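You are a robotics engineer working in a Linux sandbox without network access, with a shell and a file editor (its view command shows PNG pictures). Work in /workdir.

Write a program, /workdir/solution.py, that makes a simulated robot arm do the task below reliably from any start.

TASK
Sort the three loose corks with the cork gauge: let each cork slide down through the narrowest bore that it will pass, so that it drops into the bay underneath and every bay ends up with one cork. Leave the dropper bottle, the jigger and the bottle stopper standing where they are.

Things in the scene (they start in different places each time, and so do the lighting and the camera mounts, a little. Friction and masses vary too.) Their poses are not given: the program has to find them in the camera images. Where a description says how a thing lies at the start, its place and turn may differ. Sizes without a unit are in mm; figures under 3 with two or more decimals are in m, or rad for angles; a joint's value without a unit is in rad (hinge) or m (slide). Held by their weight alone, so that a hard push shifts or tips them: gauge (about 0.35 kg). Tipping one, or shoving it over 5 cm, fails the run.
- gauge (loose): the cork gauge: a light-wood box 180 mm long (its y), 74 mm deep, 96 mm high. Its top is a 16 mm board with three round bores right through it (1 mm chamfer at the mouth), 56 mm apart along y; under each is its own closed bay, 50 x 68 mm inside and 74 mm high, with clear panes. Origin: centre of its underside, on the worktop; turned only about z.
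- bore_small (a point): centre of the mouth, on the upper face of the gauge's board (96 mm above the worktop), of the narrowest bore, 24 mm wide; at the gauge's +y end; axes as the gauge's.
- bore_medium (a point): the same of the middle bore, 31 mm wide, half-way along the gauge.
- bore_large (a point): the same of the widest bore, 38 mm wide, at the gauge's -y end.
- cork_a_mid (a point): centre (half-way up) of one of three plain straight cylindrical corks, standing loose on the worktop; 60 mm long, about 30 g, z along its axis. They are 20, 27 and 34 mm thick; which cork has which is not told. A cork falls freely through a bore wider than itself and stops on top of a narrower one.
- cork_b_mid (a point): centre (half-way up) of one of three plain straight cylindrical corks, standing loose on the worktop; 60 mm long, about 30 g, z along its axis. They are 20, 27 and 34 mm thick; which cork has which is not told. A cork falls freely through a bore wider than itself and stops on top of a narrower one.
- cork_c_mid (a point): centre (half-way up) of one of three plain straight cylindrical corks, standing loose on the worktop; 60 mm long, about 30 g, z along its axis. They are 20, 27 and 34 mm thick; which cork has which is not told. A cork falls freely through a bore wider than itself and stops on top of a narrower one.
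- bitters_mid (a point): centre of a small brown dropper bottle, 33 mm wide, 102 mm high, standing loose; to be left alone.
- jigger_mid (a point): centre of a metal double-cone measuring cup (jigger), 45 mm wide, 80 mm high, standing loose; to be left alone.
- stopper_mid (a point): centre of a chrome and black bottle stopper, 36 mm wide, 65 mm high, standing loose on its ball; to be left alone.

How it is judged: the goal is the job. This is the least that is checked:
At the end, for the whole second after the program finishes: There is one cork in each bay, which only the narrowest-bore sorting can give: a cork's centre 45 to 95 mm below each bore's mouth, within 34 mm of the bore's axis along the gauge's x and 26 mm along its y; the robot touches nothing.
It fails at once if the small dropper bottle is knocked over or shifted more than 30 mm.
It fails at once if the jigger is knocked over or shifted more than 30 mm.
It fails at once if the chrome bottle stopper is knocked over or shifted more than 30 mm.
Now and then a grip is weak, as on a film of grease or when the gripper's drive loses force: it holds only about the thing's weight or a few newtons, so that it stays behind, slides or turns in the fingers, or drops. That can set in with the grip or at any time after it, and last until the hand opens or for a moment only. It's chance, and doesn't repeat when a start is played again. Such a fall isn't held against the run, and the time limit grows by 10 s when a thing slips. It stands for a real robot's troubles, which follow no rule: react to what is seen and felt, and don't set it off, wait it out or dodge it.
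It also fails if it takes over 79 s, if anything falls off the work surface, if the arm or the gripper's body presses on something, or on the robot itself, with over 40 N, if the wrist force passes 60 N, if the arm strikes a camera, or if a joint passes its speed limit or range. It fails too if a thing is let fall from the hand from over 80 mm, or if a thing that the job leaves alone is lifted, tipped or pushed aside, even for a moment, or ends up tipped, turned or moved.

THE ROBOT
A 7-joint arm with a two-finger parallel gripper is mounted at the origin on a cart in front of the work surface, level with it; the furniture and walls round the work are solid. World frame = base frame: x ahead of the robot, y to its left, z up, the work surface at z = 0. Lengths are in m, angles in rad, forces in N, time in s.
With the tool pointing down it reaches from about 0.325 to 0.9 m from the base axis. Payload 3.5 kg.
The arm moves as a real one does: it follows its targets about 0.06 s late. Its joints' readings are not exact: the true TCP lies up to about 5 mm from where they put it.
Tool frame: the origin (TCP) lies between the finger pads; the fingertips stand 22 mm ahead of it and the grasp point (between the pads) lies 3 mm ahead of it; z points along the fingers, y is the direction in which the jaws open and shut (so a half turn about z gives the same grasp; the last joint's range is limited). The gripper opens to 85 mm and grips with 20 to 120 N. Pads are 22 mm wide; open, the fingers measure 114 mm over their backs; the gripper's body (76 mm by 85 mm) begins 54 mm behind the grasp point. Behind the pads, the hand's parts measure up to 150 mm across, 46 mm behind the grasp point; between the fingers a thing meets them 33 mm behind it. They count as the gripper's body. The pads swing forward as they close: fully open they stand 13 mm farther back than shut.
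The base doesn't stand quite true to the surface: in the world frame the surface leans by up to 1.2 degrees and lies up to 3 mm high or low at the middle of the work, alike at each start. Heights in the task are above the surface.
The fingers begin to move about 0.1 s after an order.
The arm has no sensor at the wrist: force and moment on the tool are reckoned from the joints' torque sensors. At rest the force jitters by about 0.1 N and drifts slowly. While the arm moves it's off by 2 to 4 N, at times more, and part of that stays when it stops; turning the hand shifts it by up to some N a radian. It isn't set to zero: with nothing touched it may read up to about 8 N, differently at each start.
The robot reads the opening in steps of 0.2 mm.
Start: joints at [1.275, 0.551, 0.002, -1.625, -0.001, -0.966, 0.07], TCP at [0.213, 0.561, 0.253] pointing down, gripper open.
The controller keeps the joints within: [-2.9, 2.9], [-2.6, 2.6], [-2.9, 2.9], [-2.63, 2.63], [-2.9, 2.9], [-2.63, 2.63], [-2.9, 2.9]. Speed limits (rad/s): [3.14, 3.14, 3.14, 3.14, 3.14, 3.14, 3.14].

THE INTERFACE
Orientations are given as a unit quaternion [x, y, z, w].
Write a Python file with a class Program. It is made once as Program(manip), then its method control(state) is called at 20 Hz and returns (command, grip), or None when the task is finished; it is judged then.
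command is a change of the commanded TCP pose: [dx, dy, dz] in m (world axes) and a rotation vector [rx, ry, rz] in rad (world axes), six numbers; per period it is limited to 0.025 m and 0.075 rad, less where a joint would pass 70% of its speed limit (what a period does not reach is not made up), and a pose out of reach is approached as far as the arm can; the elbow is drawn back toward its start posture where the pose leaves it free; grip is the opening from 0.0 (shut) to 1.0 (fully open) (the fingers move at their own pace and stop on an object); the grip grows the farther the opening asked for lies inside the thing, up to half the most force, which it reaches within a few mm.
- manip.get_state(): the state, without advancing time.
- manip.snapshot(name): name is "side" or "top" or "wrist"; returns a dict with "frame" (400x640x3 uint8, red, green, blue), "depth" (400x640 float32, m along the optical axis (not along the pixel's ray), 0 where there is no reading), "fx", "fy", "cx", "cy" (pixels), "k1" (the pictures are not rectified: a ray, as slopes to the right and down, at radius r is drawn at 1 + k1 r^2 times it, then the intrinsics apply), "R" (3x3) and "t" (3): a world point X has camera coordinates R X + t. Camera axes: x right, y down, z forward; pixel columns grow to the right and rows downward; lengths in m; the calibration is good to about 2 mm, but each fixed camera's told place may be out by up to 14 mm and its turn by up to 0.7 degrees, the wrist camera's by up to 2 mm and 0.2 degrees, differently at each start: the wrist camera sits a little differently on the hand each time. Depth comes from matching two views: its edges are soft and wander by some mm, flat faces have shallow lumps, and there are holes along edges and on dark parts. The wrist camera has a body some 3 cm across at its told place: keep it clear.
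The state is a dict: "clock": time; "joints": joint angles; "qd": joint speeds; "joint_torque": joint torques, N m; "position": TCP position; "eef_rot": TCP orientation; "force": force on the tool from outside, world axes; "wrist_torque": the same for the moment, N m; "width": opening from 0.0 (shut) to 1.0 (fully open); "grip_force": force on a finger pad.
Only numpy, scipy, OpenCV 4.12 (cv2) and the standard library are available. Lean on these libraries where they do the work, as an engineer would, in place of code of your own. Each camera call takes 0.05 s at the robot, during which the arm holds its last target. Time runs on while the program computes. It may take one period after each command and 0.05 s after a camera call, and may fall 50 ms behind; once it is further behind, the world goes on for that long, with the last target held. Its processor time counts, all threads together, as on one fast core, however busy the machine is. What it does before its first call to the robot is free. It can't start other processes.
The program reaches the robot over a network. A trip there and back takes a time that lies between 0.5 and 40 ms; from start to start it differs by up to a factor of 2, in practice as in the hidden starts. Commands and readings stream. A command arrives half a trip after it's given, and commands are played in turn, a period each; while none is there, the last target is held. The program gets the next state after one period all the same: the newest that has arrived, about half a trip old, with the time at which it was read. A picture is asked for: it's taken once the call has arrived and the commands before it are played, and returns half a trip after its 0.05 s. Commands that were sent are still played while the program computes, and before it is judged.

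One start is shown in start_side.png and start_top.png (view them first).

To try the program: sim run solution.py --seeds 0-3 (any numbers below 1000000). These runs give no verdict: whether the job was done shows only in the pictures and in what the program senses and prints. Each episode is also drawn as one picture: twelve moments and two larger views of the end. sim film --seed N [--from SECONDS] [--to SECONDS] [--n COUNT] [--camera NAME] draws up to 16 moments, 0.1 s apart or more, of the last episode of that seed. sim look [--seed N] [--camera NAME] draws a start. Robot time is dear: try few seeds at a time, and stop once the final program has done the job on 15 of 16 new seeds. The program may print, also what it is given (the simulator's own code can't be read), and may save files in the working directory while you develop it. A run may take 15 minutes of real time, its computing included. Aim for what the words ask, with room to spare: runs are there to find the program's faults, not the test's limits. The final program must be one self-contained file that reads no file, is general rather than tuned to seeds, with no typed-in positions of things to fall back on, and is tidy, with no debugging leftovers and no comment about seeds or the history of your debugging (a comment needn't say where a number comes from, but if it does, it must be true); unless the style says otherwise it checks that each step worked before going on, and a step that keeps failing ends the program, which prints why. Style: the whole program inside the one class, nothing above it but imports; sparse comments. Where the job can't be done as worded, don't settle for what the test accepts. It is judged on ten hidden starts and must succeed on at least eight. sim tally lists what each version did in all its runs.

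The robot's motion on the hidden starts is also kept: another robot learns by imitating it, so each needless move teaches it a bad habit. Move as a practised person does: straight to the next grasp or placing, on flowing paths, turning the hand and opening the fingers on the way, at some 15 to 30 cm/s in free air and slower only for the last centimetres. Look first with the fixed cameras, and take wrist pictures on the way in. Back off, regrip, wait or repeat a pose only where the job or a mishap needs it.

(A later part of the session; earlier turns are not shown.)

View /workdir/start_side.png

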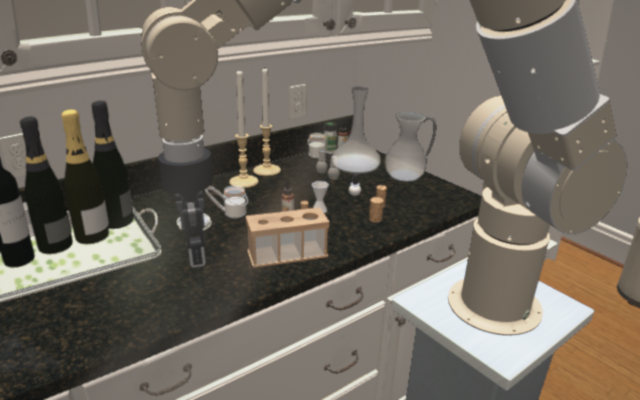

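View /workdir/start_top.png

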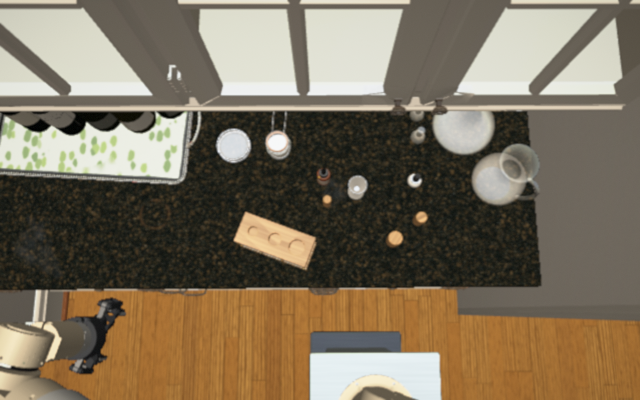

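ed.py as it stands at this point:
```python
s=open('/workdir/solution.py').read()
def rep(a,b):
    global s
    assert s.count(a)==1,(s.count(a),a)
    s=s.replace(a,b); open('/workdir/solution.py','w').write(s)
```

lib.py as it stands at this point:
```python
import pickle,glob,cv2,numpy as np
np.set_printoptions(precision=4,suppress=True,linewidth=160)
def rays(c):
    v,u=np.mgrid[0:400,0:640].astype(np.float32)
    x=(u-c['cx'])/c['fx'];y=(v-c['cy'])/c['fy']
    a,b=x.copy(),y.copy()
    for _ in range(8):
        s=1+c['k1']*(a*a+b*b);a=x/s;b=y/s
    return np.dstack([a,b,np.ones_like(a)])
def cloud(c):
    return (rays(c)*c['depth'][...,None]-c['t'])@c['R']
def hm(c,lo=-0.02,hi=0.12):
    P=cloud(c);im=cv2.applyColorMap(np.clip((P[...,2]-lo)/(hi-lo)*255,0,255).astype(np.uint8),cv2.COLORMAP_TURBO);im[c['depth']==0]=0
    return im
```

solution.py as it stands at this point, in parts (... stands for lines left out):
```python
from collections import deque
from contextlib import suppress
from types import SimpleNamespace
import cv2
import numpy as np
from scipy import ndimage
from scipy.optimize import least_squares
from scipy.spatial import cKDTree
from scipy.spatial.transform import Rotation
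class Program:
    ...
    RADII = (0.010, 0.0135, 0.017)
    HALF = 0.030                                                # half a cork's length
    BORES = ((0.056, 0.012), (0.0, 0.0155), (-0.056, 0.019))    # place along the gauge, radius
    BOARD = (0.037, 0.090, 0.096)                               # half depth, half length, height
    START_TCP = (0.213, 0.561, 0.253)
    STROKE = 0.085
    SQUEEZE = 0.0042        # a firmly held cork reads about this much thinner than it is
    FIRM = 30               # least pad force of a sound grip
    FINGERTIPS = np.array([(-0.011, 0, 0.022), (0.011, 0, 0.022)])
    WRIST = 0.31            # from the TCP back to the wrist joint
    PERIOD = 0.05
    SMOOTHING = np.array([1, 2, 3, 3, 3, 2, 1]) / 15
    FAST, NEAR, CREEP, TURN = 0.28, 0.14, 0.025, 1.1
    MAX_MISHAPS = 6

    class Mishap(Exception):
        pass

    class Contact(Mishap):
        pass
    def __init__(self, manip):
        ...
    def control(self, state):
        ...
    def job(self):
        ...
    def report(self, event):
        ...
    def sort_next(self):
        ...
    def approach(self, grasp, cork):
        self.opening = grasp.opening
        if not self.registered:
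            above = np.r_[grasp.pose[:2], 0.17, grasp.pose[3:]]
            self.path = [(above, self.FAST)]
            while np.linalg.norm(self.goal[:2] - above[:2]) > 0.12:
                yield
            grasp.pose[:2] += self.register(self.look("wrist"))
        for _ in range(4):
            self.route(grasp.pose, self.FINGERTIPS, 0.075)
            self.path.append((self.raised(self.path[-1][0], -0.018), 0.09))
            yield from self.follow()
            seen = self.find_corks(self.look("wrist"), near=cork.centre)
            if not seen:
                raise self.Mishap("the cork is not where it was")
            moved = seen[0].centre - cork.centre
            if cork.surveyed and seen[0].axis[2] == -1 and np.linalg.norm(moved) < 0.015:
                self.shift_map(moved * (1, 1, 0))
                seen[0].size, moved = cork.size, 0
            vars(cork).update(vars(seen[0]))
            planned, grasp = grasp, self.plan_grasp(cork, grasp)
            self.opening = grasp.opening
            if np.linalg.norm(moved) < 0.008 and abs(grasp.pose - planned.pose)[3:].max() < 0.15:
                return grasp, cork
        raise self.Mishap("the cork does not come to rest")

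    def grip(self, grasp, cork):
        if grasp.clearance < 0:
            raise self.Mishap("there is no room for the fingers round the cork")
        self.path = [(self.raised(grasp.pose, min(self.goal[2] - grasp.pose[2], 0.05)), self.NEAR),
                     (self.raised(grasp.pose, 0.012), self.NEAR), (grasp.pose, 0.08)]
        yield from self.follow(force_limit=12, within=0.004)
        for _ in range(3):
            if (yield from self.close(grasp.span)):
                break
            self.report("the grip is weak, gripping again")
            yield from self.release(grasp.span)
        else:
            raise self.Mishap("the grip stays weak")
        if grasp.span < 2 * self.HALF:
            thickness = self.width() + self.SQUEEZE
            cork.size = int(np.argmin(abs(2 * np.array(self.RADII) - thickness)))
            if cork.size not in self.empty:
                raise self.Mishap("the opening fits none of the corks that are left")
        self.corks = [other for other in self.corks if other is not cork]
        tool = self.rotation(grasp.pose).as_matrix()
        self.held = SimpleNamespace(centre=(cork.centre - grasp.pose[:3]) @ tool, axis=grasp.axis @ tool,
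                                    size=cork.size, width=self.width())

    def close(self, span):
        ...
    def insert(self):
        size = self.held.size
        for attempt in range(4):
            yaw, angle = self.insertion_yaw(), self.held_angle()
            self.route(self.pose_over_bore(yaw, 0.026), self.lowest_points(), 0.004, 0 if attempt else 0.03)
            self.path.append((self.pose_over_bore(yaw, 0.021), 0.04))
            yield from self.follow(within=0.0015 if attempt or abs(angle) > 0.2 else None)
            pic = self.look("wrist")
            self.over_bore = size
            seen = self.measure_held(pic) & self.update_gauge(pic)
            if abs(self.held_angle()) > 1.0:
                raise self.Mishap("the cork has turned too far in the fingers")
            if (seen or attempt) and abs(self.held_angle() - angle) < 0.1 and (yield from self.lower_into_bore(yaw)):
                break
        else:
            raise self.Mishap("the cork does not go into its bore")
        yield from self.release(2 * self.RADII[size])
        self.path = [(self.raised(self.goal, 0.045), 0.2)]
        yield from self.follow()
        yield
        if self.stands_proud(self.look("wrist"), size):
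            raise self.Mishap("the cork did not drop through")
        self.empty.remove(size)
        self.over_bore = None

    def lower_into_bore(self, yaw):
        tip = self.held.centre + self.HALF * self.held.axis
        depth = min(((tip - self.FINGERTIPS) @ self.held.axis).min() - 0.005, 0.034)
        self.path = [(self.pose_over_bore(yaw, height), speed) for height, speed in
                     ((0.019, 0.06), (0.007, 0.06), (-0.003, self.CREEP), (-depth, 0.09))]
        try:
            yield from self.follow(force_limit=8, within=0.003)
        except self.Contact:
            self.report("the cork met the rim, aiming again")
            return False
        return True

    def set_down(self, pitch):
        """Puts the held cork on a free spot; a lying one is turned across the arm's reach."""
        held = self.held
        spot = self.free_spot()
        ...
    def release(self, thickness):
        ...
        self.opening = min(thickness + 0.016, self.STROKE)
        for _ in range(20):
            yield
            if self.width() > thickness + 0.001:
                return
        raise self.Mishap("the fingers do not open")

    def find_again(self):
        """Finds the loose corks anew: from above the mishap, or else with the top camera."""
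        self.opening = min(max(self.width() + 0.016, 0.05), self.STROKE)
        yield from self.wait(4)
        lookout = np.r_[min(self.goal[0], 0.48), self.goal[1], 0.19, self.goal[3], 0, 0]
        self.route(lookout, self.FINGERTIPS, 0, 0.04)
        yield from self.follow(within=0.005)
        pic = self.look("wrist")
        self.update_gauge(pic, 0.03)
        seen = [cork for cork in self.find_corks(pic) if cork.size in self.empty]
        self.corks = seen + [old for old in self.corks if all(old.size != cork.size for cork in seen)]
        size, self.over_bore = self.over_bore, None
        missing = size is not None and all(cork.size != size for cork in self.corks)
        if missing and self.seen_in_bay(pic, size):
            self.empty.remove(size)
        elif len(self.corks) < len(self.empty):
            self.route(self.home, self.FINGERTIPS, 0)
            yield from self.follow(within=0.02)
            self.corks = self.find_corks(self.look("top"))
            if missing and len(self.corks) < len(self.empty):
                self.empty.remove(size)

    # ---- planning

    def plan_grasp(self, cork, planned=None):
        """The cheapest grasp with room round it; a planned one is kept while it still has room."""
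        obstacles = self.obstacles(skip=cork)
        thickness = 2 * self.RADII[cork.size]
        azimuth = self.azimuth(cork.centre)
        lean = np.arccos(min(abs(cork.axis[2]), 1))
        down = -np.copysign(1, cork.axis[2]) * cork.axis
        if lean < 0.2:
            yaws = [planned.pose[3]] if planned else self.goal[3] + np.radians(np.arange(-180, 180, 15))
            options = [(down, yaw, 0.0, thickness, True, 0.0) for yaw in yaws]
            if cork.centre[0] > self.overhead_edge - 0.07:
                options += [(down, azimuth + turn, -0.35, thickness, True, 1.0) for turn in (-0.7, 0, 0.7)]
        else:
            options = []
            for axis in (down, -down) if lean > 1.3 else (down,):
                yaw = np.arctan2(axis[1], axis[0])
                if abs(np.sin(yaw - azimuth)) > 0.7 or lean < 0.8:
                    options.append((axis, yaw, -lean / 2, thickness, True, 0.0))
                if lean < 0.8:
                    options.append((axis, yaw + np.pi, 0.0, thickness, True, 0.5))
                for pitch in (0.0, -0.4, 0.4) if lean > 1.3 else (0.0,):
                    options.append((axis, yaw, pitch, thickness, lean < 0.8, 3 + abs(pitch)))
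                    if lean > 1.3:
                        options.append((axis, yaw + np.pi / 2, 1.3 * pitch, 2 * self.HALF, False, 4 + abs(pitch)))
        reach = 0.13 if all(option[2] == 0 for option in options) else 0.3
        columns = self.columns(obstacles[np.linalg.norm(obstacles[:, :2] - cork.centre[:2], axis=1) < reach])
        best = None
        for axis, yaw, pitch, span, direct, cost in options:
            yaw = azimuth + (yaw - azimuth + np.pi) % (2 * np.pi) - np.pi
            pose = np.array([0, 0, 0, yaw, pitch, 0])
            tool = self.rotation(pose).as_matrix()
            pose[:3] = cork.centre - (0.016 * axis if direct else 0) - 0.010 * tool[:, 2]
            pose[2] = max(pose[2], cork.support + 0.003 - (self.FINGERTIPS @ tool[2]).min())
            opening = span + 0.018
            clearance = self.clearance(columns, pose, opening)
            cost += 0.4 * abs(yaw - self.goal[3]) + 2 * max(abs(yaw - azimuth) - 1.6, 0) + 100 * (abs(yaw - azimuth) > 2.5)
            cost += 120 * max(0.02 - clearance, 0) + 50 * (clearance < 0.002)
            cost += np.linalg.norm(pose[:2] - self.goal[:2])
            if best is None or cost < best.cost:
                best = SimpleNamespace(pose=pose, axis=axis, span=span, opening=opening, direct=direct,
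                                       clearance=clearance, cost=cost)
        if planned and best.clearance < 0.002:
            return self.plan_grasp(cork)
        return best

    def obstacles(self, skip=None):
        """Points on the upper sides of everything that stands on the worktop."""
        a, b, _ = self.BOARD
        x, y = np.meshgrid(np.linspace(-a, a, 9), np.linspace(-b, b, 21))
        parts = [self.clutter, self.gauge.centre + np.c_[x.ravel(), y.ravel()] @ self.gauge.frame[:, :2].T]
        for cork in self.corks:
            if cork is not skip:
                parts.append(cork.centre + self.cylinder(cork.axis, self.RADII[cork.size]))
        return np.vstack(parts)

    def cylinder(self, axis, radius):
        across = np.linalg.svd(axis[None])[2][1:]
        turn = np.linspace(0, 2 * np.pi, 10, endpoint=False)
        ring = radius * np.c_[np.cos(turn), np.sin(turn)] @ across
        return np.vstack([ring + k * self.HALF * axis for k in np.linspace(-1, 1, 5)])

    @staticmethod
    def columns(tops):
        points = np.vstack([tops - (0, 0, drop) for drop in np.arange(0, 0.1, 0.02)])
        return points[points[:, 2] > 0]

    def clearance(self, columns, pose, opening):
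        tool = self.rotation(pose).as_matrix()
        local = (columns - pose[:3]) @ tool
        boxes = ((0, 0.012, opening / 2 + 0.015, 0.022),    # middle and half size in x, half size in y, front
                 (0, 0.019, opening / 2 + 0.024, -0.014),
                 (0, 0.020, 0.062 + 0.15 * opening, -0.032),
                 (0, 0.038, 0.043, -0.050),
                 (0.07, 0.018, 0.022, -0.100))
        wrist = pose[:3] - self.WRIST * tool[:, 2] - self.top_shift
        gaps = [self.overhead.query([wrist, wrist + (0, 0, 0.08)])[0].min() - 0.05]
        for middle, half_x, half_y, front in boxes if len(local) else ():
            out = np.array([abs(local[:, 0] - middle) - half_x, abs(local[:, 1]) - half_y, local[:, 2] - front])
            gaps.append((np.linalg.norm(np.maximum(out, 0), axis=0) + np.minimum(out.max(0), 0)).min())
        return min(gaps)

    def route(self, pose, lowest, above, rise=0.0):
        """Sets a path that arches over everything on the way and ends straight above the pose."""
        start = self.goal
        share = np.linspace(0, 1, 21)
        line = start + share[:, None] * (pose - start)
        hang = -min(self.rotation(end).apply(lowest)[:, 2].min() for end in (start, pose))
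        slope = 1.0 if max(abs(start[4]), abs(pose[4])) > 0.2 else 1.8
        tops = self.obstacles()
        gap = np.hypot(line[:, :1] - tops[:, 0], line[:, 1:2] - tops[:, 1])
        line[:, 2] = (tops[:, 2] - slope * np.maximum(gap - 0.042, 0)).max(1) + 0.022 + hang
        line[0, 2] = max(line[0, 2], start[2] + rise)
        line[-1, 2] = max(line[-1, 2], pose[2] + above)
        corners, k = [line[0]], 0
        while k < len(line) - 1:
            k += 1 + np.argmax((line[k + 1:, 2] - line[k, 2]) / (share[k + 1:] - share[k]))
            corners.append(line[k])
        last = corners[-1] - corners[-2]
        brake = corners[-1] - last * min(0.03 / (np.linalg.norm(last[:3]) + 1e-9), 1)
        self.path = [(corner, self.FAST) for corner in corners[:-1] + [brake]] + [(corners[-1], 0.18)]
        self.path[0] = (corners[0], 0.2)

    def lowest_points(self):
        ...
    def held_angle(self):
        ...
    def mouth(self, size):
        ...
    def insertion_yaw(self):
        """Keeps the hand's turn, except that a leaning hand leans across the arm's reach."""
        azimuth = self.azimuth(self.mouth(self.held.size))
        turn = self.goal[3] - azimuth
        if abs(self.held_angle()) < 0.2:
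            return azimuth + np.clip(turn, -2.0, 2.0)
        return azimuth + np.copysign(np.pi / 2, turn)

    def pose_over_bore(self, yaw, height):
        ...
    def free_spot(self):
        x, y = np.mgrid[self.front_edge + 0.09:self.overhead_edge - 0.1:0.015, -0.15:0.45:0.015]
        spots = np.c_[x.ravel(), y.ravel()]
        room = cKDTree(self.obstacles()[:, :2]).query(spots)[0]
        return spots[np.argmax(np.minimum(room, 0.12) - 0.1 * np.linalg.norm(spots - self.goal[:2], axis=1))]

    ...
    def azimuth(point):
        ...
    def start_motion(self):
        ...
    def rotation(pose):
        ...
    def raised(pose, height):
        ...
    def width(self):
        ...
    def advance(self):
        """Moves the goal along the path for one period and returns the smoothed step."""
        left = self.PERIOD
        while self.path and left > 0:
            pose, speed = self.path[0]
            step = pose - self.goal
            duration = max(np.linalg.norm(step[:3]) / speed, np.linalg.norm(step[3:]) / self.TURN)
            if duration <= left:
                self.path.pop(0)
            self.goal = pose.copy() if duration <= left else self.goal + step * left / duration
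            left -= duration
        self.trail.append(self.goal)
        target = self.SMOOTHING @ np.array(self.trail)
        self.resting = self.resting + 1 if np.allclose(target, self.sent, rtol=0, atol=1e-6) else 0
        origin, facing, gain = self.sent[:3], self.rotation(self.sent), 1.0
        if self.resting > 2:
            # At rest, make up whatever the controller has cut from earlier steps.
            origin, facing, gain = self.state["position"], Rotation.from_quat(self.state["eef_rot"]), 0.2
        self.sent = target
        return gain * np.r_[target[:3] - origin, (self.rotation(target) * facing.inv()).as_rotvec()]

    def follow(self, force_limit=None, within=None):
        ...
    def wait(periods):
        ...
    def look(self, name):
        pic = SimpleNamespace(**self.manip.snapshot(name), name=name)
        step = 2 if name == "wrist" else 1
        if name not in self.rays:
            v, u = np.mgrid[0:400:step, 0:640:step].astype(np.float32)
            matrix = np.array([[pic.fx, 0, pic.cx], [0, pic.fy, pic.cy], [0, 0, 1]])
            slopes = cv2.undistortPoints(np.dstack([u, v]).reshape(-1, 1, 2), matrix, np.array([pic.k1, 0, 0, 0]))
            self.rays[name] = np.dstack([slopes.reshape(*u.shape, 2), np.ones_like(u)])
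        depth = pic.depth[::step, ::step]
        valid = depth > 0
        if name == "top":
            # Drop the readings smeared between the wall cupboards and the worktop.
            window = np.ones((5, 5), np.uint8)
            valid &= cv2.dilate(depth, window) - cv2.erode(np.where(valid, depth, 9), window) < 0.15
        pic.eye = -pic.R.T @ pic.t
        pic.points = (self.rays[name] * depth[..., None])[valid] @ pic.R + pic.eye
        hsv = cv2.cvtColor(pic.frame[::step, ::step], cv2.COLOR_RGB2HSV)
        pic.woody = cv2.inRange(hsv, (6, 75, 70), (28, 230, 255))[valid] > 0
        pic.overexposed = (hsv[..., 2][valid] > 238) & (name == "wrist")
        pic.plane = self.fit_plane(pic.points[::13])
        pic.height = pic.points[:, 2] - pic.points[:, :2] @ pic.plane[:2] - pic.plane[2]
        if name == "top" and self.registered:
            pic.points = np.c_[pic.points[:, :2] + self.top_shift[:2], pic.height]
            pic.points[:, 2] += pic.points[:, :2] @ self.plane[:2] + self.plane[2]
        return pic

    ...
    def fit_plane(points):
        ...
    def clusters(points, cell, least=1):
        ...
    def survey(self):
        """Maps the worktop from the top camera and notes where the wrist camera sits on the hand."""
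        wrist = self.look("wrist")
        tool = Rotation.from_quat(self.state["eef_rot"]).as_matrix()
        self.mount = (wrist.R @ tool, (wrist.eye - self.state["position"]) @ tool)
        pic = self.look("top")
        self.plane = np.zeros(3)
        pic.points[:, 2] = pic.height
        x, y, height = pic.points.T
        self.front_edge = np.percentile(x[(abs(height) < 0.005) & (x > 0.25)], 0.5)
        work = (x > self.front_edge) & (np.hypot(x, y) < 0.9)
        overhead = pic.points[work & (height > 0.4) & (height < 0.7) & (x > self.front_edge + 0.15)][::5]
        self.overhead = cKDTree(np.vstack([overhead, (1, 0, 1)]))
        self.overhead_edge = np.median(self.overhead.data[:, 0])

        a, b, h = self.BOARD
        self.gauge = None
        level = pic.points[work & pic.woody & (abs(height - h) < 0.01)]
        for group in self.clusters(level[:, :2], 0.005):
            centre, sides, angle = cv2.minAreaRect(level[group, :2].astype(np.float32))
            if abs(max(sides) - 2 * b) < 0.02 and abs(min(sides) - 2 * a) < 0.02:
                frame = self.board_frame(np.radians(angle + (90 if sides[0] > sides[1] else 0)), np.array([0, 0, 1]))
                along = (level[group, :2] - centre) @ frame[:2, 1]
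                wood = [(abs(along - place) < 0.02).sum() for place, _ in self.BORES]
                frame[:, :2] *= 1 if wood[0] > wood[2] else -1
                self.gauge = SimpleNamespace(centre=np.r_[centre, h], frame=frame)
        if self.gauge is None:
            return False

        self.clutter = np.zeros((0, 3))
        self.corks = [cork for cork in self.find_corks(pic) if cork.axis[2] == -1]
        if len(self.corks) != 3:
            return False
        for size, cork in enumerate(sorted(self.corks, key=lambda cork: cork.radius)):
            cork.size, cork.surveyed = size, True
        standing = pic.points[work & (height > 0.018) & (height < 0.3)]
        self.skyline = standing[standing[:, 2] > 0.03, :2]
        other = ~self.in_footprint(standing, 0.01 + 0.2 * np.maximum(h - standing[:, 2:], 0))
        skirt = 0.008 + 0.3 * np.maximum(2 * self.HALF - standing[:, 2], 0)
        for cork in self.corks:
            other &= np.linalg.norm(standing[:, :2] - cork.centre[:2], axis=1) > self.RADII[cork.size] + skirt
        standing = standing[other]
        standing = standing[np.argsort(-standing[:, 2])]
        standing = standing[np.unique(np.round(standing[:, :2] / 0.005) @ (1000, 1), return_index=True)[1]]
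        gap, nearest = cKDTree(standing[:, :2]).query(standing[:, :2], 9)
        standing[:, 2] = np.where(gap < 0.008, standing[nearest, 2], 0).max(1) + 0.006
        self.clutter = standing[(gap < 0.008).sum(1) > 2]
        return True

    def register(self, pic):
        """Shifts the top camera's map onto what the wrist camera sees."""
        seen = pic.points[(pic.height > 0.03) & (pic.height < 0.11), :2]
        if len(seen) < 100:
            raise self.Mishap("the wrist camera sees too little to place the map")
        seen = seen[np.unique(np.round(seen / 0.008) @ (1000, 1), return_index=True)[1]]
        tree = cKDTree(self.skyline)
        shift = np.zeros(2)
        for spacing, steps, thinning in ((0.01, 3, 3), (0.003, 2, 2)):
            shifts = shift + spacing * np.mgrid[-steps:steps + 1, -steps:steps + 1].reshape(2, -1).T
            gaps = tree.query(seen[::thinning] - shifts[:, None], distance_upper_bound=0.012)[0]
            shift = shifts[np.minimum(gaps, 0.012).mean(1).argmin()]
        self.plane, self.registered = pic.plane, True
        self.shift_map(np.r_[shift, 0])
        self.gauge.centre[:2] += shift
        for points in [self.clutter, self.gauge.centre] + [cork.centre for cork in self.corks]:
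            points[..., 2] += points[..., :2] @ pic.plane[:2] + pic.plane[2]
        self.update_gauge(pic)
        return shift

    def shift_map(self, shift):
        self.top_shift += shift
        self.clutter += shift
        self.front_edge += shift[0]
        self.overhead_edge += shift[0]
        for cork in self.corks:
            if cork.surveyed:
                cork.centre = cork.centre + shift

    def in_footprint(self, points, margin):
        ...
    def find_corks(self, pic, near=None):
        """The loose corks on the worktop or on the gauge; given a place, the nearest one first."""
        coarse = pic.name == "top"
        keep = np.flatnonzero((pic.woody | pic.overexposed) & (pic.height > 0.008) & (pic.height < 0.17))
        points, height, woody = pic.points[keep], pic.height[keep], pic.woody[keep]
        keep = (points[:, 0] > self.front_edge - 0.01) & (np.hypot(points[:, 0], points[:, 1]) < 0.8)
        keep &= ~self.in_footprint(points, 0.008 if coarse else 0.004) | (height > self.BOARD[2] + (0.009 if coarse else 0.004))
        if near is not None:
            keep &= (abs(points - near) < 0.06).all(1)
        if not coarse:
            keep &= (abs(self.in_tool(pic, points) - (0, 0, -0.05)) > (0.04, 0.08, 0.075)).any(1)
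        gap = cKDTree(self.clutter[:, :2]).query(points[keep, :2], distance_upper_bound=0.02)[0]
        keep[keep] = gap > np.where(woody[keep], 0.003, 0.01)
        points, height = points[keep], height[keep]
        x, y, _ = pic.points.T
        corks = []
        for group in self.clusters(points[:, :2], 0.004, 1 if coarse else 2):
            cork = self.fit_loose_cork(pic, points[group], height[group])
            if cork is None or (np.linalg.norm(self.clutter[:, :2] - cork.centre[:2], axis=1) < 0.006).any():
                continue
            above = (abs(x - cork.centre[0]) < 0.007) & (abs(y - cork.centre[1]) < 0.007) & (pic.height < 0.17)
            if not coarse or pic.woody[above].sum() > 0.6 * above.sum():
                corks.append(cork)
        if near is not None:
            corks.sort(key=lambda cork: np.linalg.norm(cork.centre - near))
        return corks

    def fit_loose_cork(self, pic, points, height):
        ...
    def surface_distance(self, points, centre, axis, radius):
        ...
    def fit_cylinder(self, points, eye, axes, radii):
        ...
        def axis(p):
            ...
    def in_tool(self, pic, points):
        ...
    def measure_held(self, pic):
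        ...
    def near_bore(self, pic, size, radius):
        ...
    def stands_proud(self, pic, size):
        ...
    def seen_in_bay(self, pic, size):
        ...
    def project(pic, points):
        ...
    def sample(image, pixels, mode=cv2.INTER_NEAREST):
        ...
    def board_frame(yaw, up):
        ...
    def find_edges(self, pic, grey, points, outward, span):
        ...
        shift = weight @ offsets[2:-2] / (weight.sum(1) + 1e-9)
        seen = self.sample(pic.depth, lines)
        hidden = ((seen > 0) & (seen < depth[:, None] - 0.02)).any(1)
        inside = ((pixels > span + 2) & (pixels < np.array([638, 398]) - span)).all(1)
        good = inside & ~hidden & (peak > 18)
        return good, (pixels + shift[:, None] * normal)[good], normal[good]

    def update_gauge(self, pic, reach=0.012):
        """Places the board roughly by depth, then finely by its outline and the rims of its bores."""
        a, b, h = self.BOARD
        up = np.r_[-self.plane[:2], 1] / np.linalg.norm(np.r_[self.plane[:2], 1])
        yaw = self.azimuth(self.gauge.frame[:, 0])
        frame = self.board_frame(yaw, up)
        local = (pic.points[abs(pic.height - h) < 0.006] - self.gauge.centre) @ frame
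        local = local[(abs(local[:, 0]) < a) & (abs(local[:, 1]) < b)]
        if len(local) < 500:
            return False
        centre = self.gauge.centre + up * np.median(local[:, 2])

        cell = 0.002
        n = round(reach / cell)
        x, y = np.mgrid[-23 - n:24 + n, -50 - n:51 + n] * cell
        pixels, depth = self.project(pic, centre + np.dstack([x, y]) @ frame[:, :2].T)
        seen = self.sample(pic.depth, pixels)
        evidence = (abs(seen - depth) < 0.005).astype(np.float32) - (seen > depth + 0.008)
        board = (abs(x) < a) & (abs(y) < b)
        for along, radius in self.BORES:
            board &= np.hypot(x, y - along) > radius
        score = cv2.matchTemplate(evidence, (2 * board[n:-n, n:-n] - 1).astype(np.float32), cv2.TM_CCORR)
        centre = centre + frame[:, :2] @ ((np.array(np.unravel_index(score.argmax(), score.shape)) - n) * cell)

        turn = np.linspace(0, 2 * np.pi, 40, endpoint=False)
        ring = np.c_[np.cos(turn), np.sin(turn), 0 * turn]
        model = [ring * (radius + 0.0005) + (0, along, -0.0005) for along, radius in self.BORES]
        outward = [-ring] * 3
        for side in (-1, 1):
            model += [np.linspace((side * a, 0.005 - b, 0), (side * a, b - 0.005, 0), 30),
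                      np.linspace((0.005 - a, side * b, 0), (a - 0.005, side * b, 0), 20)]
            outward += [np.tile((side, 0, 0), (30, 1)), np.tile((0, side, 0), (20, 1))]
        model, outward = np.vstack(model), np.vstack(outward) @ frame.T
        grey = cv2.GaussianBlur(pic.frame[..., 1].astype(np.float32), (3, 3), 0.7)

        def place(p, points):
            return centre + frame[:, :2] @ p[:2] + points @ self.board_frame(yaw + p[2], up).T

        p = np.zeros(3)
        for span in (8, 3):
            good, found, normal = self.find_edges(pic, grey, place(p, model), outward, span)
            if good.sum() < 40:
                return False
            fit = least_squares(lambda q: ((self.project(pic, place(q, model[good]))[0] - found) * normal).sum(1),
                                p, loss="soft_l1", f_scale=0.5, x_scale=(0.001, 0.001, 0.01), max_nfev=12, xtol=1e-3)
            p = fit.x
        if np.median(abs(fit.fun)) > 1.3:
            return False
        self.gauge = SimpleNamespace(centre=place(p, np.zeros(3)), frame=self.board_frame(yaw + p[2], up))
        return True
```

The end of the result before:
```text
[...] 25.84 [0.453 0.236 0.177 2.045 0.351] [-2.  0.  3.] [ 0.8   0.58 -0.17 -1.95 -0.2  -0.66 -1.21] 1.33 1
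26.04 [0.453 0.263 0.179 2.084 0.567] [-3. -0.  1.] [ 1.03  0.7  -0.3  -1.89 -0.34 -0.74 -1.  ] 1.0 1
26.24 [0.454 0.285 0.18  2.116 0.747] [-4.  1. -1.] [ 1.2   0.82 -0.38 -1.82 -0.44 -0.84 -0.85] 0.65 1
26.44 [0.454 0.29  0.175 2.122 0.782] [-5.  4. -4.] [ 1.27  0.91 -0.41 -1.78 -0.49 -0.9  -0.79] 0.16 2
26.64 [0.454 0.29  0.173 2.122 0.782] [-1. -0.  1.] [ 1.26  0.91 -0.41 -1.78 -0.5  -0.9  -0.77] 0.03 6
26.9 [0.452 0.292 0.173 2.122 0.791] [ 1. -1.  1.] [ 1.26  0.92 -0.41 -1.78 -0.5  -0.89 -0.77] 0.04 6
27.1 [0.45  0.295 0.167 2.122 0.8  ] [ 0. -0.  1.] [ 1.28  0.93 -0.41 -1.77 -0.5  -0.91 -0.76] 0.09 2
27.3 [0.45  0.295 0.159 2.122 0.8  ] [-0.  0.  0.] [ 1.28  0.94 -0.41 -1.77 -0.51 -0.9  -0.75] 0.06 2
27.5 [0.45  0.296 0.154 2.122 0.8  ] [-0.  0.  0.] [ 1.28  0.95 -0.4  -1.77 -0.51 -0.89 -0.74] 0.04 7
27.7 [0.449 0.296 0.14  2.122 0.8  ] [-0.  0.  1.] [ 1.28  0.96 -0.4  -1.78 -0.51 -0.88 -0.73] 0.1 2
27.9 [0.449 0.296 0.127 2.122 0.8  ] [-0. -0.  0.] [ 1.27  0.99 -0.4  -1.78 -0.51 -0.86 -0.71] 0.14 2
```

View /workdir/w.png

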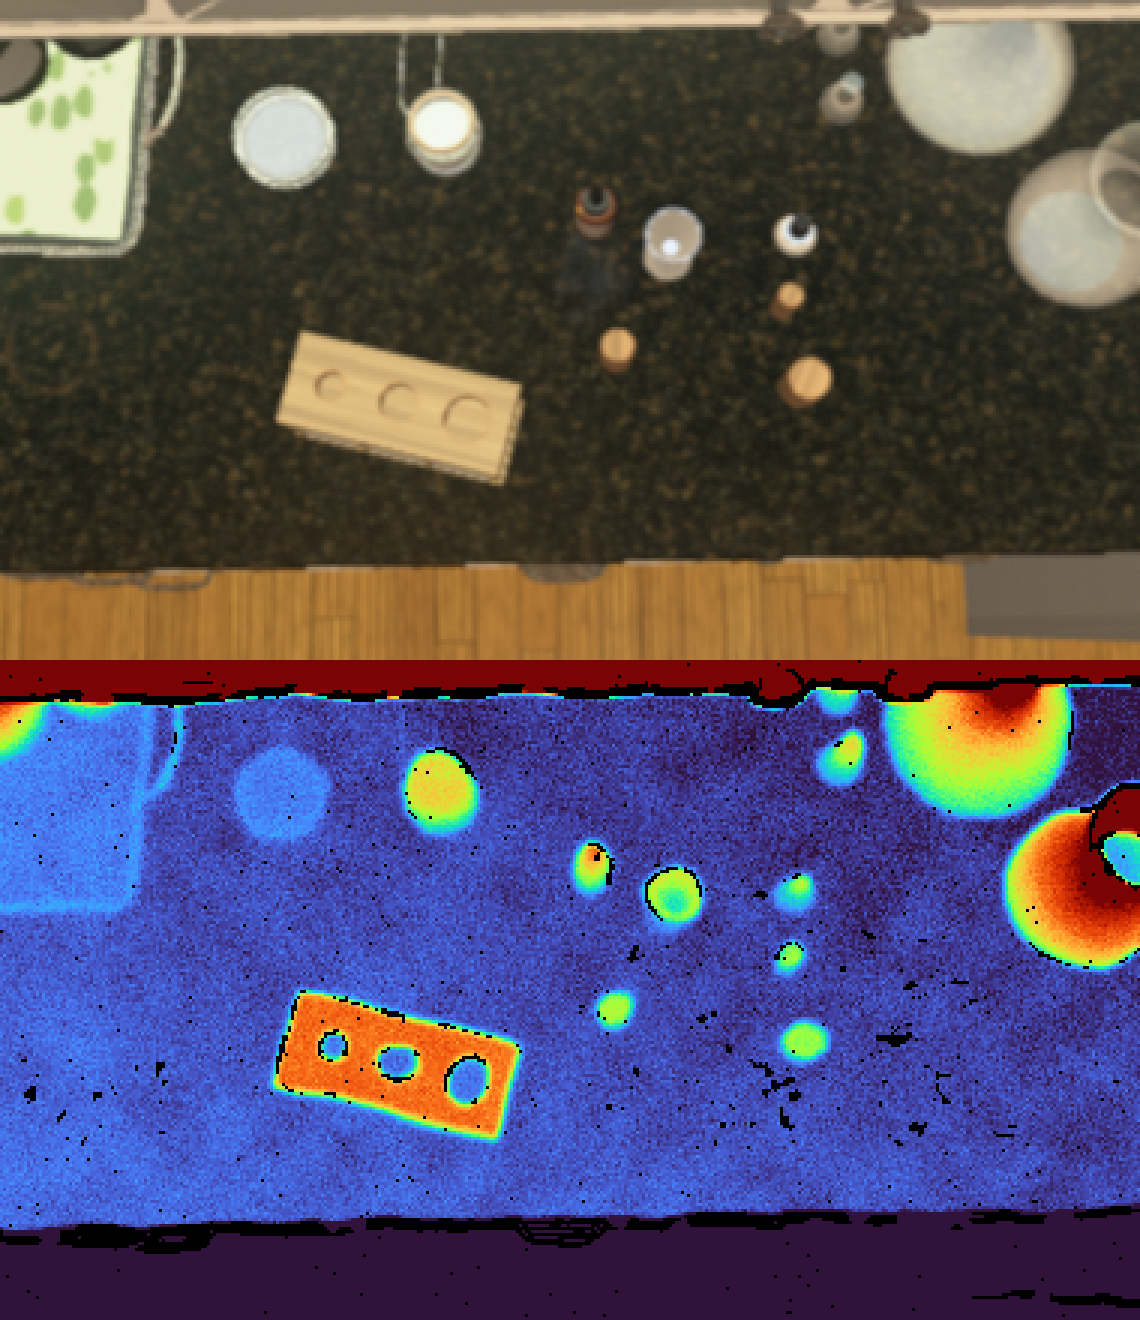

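```bash
cd /workdir; python3 - <<'E'
from ed import rep
import ed
# survey
rep("level = pic.points[work & pic.woody & (abs(height - h) < 0.01)]","level = pic.points[work & (abs(height - h) < 0.01)]")
rep("SimpleNamespace(centre=np.r_[centre, h], frame=frame)","SimpleNamespace(centre=np.r_[centre, h], frame=frame, surveyed=True)")
rep("frame=self.board_frame(yaw + p[2], up))","frame=self.board_frame(yaw + p[2], up),\n                                     surveyed=False)")
rep("if cork.axis[2] == -1]\n","if cork.axis[2] == -1][:3]\n")
rep("""        pic.overexposed =""","""        pic.saturation = hsv[..., 1][valid]
        pic.chroma = cv2.subtract(pic.frame[::step, ::step, 0], pic.frame[::step, ::step, 2])[valid]
        pic.overexposed =""")
rep("        pic.saturation = hsv[..., 1][valid]\n","")
rep("""            above = (abs(x - cork.centre[0]) < 0.007) & (abs(y - cork.centre[1]) < 0.007) & (pic.height < 0.17)
            if not coarse or pic.woody[above].sum() > 0.6 * above.sum():
                corks.append(cork)
        if near is not None:
            corks.sort(key=lambda cork: np.linalg.norm(cork.centre - near))
        return corks
""","""            if coarse:
                # The dropper bottle has a brown shoulder, but a dark middle.
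                middle = pic.chroma[(abs(x - cork.centre[0]) < 0.007) & (abs(y - cork.centre[1]) < 0.007)]
                cork.rank = -np.median(middle) if len(middle) else 0
            else:
                cork.rank = -len(group) if near is None else np.linalg.norm(cork.centre - near)
            if not coarse or cork.rank < -40:
                corks.append(cork)
        return sorted(corks, key=lambda cork: cork.rank)
""")
rep('"""The loose corks on the worktop or on the gauge; given a place, the nearest one first."""','"""The loose corks on the worktop or on the gauge, the likeliest first."""')
rep("        self.gauge.centre[:2] += shift\n","")
rep("""        for cork in self.corks:
            if cork.surveyed:
                cork.centre = cork.centre + shift
""","""        for thing in self.corks + [self.gauge]:
            if thing.surveyed:
                thing.centre = thing.centre + shift
""")
rep("    def shift_map(self, shift):\n",'    def shift_map(self, shift):\n        """Moves all that is known only from the top camera\'s survey."""\n')
rep("def update_gauge(self, pic, reach=0.012):","def update_gauge(self, pic, reach=0.016):")
# motion
rep("""    FAST, NEAR, CREEP, TURN = 0.28, 0.14, 0.025, 1.1
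""","""    FAST, NEAR, CREEP = 0.28, 0.14, 0.025
    TURN_RATES = (1.2, 0.6, 0.6)
""")
rep("np.linalg.norm(step[3:]) / self.TURN)","np.linalg.norm(step[3:] / self.TURN_RATES))")
rep("""        line[:, 2] = (tops[:, 2] - slope * np.maximum(gap - 0.042, 0)).max(1) + 0.022 + hang
""","""        margin = 0.03 if self.held else 0.022       # a held cork may slide down unnoticed
        line[:, 2] = (tops[:, 2] - slope * np.maximum(gap - 0.042, 0)).max(1) + margin + hang
""")
rep("""self.route(self.pose_over_bore(yaw, 0.026), self.lowest_points(), 0.004, 0 if attempt else 0.03)
            self.path.append((self.pose_over_bore(yaw, 0.021), 0.04))""","""self.route(self.pose_over_bore(yaw, 0.034), self.lowest_points(), 0, 0 if attempt else 0.03)
            self.path.append((self.pose_over_bore(yaw, 0.025), 0.06))""")
rep("((0.019, 0.06), (0.007, 0.06),","((0.021, 0.07), (0.007, 0.07),")
rep('''except that a leaning hand leans across the arm's reach."""''','''except that a leaning hand has its wrist to the left, clear of the cupboards."""''')
rep("np.copysign(np.pi / 2, turn)","np.copysign(np.pi / 2, self.held_angle())")
rep("""            self.report("the cork met the rim, aiming again")
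            return False
""","""            self.report("the cork met the rim, aiming again")
            return False
        except self.Mishap:
            tip_height = self.state["position"][2] + self.rotation(self.sent).apply(tip)[2] - self.gauge.centre[2]
            if self.held or tip_height > -0.008:
                raise
            self.report("the cork slipped out inside its bore")
""")
# sizes
rep("""            cork.size = int(np.argmin(abs(2 * np.array(self.RADII) - thickness)))
            if cork.size not in self.empty:
                raise self.Mishap("the opening fits none of the corks that are left")
""","""            size = int(np.argmin(abs(2 * np.array(self.RADII) - thickness)))
            if size not in self.empty:
                raise self.Mishap("the opening fits none of the corks that are left")
            for other in self.corks:
                if other.size == size:
                    other.size = cork.size
            cork.size = size
""")
rep("""            if not seen:
                raise""","""            if not seen:
                self.corks = [other for other in self.corks if other is not cork]
                raise""")
rep("""                self.shift_map(moved * (1, 1, 0))
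                seen[0].size, moved = cork.size, 0
            vars(cork).update(vars(seen[0]))
""","""                self.shift_map(moved * (1, 1, 0))
                moved = 0
            vars(cork).update(vars(seen[0]), size=cork.size)
""")
s=ed.s
a=s.index("    def find_again");b=s.index("    def obstacles")
rep(s[a:b],'''    def find_again(self):
        """Finds the loose corks anew: from above the mishap, with the top camera, then behind the gauge."""
        self.opening = min(max(self.width() + 0.016, 0.05), self.STROKE)
        yield from self.wait(4)
        size, self.over_bore = self.over_bore, None
        here = np.r_[np.clip(self.goal[0], 0.4, 0.48), self.goal[1], 0.19, self.goal[3], 0, 0]
        behind = np.r_[0.5, self.gauge.centre[1], 0.17, 0, 0, 0]
        for pose, camera in ((here, "wrist"), (self.home, "top"), (behind, "wrist")):
            self.route(pose, self.FINGERTIPS, 0, 0.04 if pose is here else 0)
            yield from self.follow(within=0.01)
            pic = self.look(camera)
            if camera == "wrist":
                self.update_gauge(pic, 0.03)
            self.take_stock(self.find_corks(pic))
            if size in self.missing() and camera == "wrist" and self.seen_in_bay(pic, size):
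                self.empty.remove(size)
            if not self.missing():
                return
        if size in self.missing():
            self.report("the cork fell over its bore and is nowhere outside, so it is taken to be in")
            self.empty.remove(size)

    def missing(self):
        return self.empty - {cork.size for cork in self.corks}

    def take_stock(self, seen):
        """Gives the corks seen in new places the sizes of those that are missing or have been moved."""
        for cork in seen:
            if any(np.linalg.norm(cork.centre - known.centre) < 0.015 for known in self.corks):
                continue
            unseen = [known.size for known in self.corks
                      if all(np.linalg.norm(known.centre - other.centre) > 0.015 for other in seen)]
            sizes = self.missing() or {cork.size} & set(unseen)
            if sizes:
                cork.size = min(sizes, key=lambda size: abs(self.RADII[size] - cork.radius))
                self.corks = [known for known in self.corks if known.size != cork.size] + [cork]

    # ---- planning

    def grasp_options(self, cork, planned):
        """Yields (axis, yaw, pitch, span, direct, cost); only a direct grasp can go on to the bore."""
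        thickness = 2 * self.RADII[cork.size]
        azimuth = self.azimuth(cork.centre)
        lean = np.arccos(min(abs(cork.axis[2]), 1))
        down = -np.copysign(1, cork.axis[2]) * cork.axis
        if lean < 0.2:
            for yaw in [planned.pose[3]] if planned else self.goal[3] + np.radians(np.arange(-180, 180, 15)):
                yield down, yaw, 0.0, thickness, True, 0.0
            if cork.centre[0] > self.overhead_edge - 0.07:
                for turn in (-0.7, 0, 0.7):
                    yield down, azimuth + turn, -0.35, thickness, True, 1.0
            return
        lying = lean > 1.3
        for axis in (down, -down) if lying else (down,):
            yaw = self.azimuth(axis)
            if abs(np.cos(yaw - azimuth)) < 0.5 or lean < 0.8:
                yield axis, yaw, -lean / 2, thickness, True, 0.0
            for half_turn in (0, np.pi):
                yield axis, yaw + half_turn, 0.0, thickness, lean < 0.8, 0.5 if lean < 0.8 else 3.0
            if lying:
                for pitch in (-0.4, 0.4):
                    yield axis, yaw, pitch, thickness, False, 4.0
                for pitch in (0.0, -0.5, 0.5):
                    yield axis, yaw + np.pi / 2, pitch, 2 * self.HALF, False, 5 + abs(pitch)

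    def plan_grasp(self, cork, planned=None):
        """The cheapest grasp with room round it; a planned turn of the hand is kept while it has room."""
        options = list(self.grasp_options(cork, planned))
        on_gauge = cork.support > self.gauge.centre[2] - 0.02
        tops = self.obstacles(skip=cork, with_gauge=not on_gauge)
        reach = 0.4 if any(option[2] for option in options) else 0.13
        columns = self.columns(tops[np.linalg.norm(tops[:, :2] - cork.centre[:2], axis=1) < reach])
        azimuth = self.azimuth(cork.centre)
        best = None
        for axis, yaw, pitch, span, direct, cost in options:
            turn = (yaw - azimuth + np.pi) % (2 * np.pi) - np.pi
            pose = np.array([0, 0, 0, azimuth + turn, pitch, 0])
            tool = self.rotation(pose).as_matrix()
            pose[:3] = cork.centre - (0.016 * axis if direct else 0) - 0.010 * tool[:, 2]
            pose[2] = max(pose[2], cork.support + 0.003 - (self.FINGERTIPS @ tool[2]).min())
            cost += 0.4 * abs(pose[3] - self.goal[3]) + np.linalg.norm(pose[:2] - self.goal[:2]) - 10 * on_gauge
            cost += 2 * max(abs(turn) - 1.6, 0) + 100 * (abs(turn) > (2.1 if pitch else 2.5))
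            if best and cost > best.cost:
                continue
            for opening in (span + 0.018, span + 0.010):
                clearance = self.clearance(columns, pose, opening)
                if clearance > 0.004:
                    break
            cost += 120 * max(0.02 - clearance, 0) + 50 * (clearance < 0.001)
            if best is None or cost < best.cost:
                best = SimpleNamespace(pose=pose, axis=axis, span=span, opening=opening, direct=direct,
                                       clearance=clearance, cost=cost)
        if planned and best.clearance < 0.001:
            return self.plan_grasp(cork)
        return best

''')
rep("def obstacles(self, skip=None):","def obstacles(self, skip=None, with_gauge=True):")
rep("""        parts = [self.clutter, self.gauge.centre + np.c_[x.ravel(), y.ravel()] @ self.gauge.frame[:, :2].T]
""","""        parts = [self.clutter]
        if with_gauge:
            parts.append(self.gauge.centre + np.c_[x.ravel(), y.ravel()] @ self.gauge.frame[:, :2].T)
""")
rep("""                 (0.07, 0.018, 0.022, -0.100))""","""                 (0.07, 0.018, 0.022, -0.100),
                 (0, 0.090, 0.090, -0.250))""")
rep("        if grasp.clearance < 0:","        if grasp.clearance < -0.003:")
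rep("-0.15:0.45:0.015","-0.05:0.45:0.015")
E
cat > v4.py <<'E'
from lib import *
import solution,os
class M:
    def snapshot(s,n):return s.d[n]
sets=[pickle.load(open(f,'rb')) for f in sorted(glob.glob('data/p*.pkl'))]
for f in sorted(glob.glob('data/r*_01.pkl')):
    sets.append(dict(top=pickle.load(open(f,'rb'))[2],wrist=sets[0]['wrist'],st=sets[0]['st']))
for d in sets:
    m=M();m.d=d;S=solution.Program(m);S.state=d['st'];S.start_motion();ok=S.survey()
    S2=S.clutter;S.clutter=np.zeros((0,3));al=S.find_corks(S.look('top'));S.clutter=S2
    print(ok,np.round(np.degrees(S.azimuth(S.gauge.frame[:,0]))),S.gauge.centre[:2].round(2),[int(c.rank) for c in al],sorted(round(float(c.radius)*1e3,1) for c in S.corks),[round(float(S.plan_grasp(c).clearance)*1e3) for c in S.corks],max(round(float(c.centre[0]),3) for c in S.corks),round(S.overhead_edge,3))
E
python3 v4.py
```

View /workdir/pics/film_30_16.png

```text
True -30.0 [0.44 0.3 ] [-123, -122, -87] [8.9, 13.3, 16.3] [20, 23, 28] 0.524 0.644
True -26.0 [0.47 0.25] [-115, -111, -104] [9.3, 11.6, 14.6] [51, 23, 31] 0.523 0.642
True -9.0 [0.4  0.31] [-122, -121, -118] [9.9, 12.9, 16.5] [44, 52, 43] 0.483 0.635
True 6.0 [0.5  0.36] [-123, -122, -120, -112] [9.5, 12.0, 16.1] [57, 21, 24] 0.495 0.624
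True -27.0 [0.46 0.26] [-90, -83, -70] [8.0, 13.5, 15.3] [22, 35, 26] 0.526 0.627
True -19.0 [0.45 0.35] [-91, -91, -87] [9.5, 12.9, 15.5] [22, 19, 41] 0.482 0.634
True -12.0 [0.5  0.23] [-82, -81, -80] [9.9, 13.3, 16.1] [24, 21, 30] 0.535 0.631
True -19.0 [0.47 0.36] [-86, -82, -70] [8.9, 12.4, 16.5] [76, 67, 21] 0.508 0.628
True -1.0 [0.51 0.35] [-98, -96, -91] [8.4, 13.2, 15.1] [24, 46, 23] 0.489 0.63
True -19.0 [0.54 0.37] [-91, -90, -90, -87] [8.8, 12.3, 14.6] [55, 58, 24] 0.48 0.643
True -28.0 [0.49 0.29] [-107, -106, -93] [9.2, 12.0, 14.5] [21, 27, 22] 0.478 0.621
True -26.0 [0.46 0.26] [-89, -83, -78] [8.2, 12.8, 16.1] [23, 38, 26] 0.528 0.627
True -17.0 [0.46 0.35] [-91, -91, -86] [9.8, 12.7, 15.6] [21, 24, 41] 0.483 0.634
True -13.0 [0.5  0.23] [-83, -81, -80] [9.1, 12.1, 16.6] [21, 21, 31] 0.535 0.631
True -29.0 [0.44 0.29] [-123, -122, -87] [8.7, 13.3, 16.1] [23, 21, 27] 0.524 0.643
True -26.0 [0.45 0.27] [-87, -80, -76] [9.0, 12.4, 16.3] [22, 24, 28] 0.514 0.637
True 6.0 [0.49 0.36] [-123, -122, -117] [8.6, 12.1, 15.6] [55, 20, 17] 0.495 0.624
True 1.0 [0.5  0.32] [-97, -95, -95] [9.5, 13.2, 15.4] [150, 27, 24] 0.493 0.644
True -14.0 [0.42 0.26] [-105, -100, -98] [9.3, 12.7, 15.3] [22, 27, 21] 0.51 0.623
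True -22.0 [0.48 0.34] [-103, -97, -88] [8.3, 11.6, 15.8] [36, 73, 22] 0.532 0.631
True 4.0 [0.43 0.26] [-119, -118, -118] [9.5, 11.5, 16.9] [24, 10, 24] 0.509 0.633
True -14.0 [0.51 0.31] [-85, -80, -70] [8.4, 12.0, 16.3] [24, 40, 12] 0.505 0.623
True -19.0 [0.47 0.36] [-86, -81, -69] [8.8, 12.3, 16.2] [75, 67, 21] 0.505 0.628
True -22.0 [0.52 0.31] [-120, -117, -109, -67] [8.9, 12.5, 17.1] [66, 23, 32] 0.489 0.631
```

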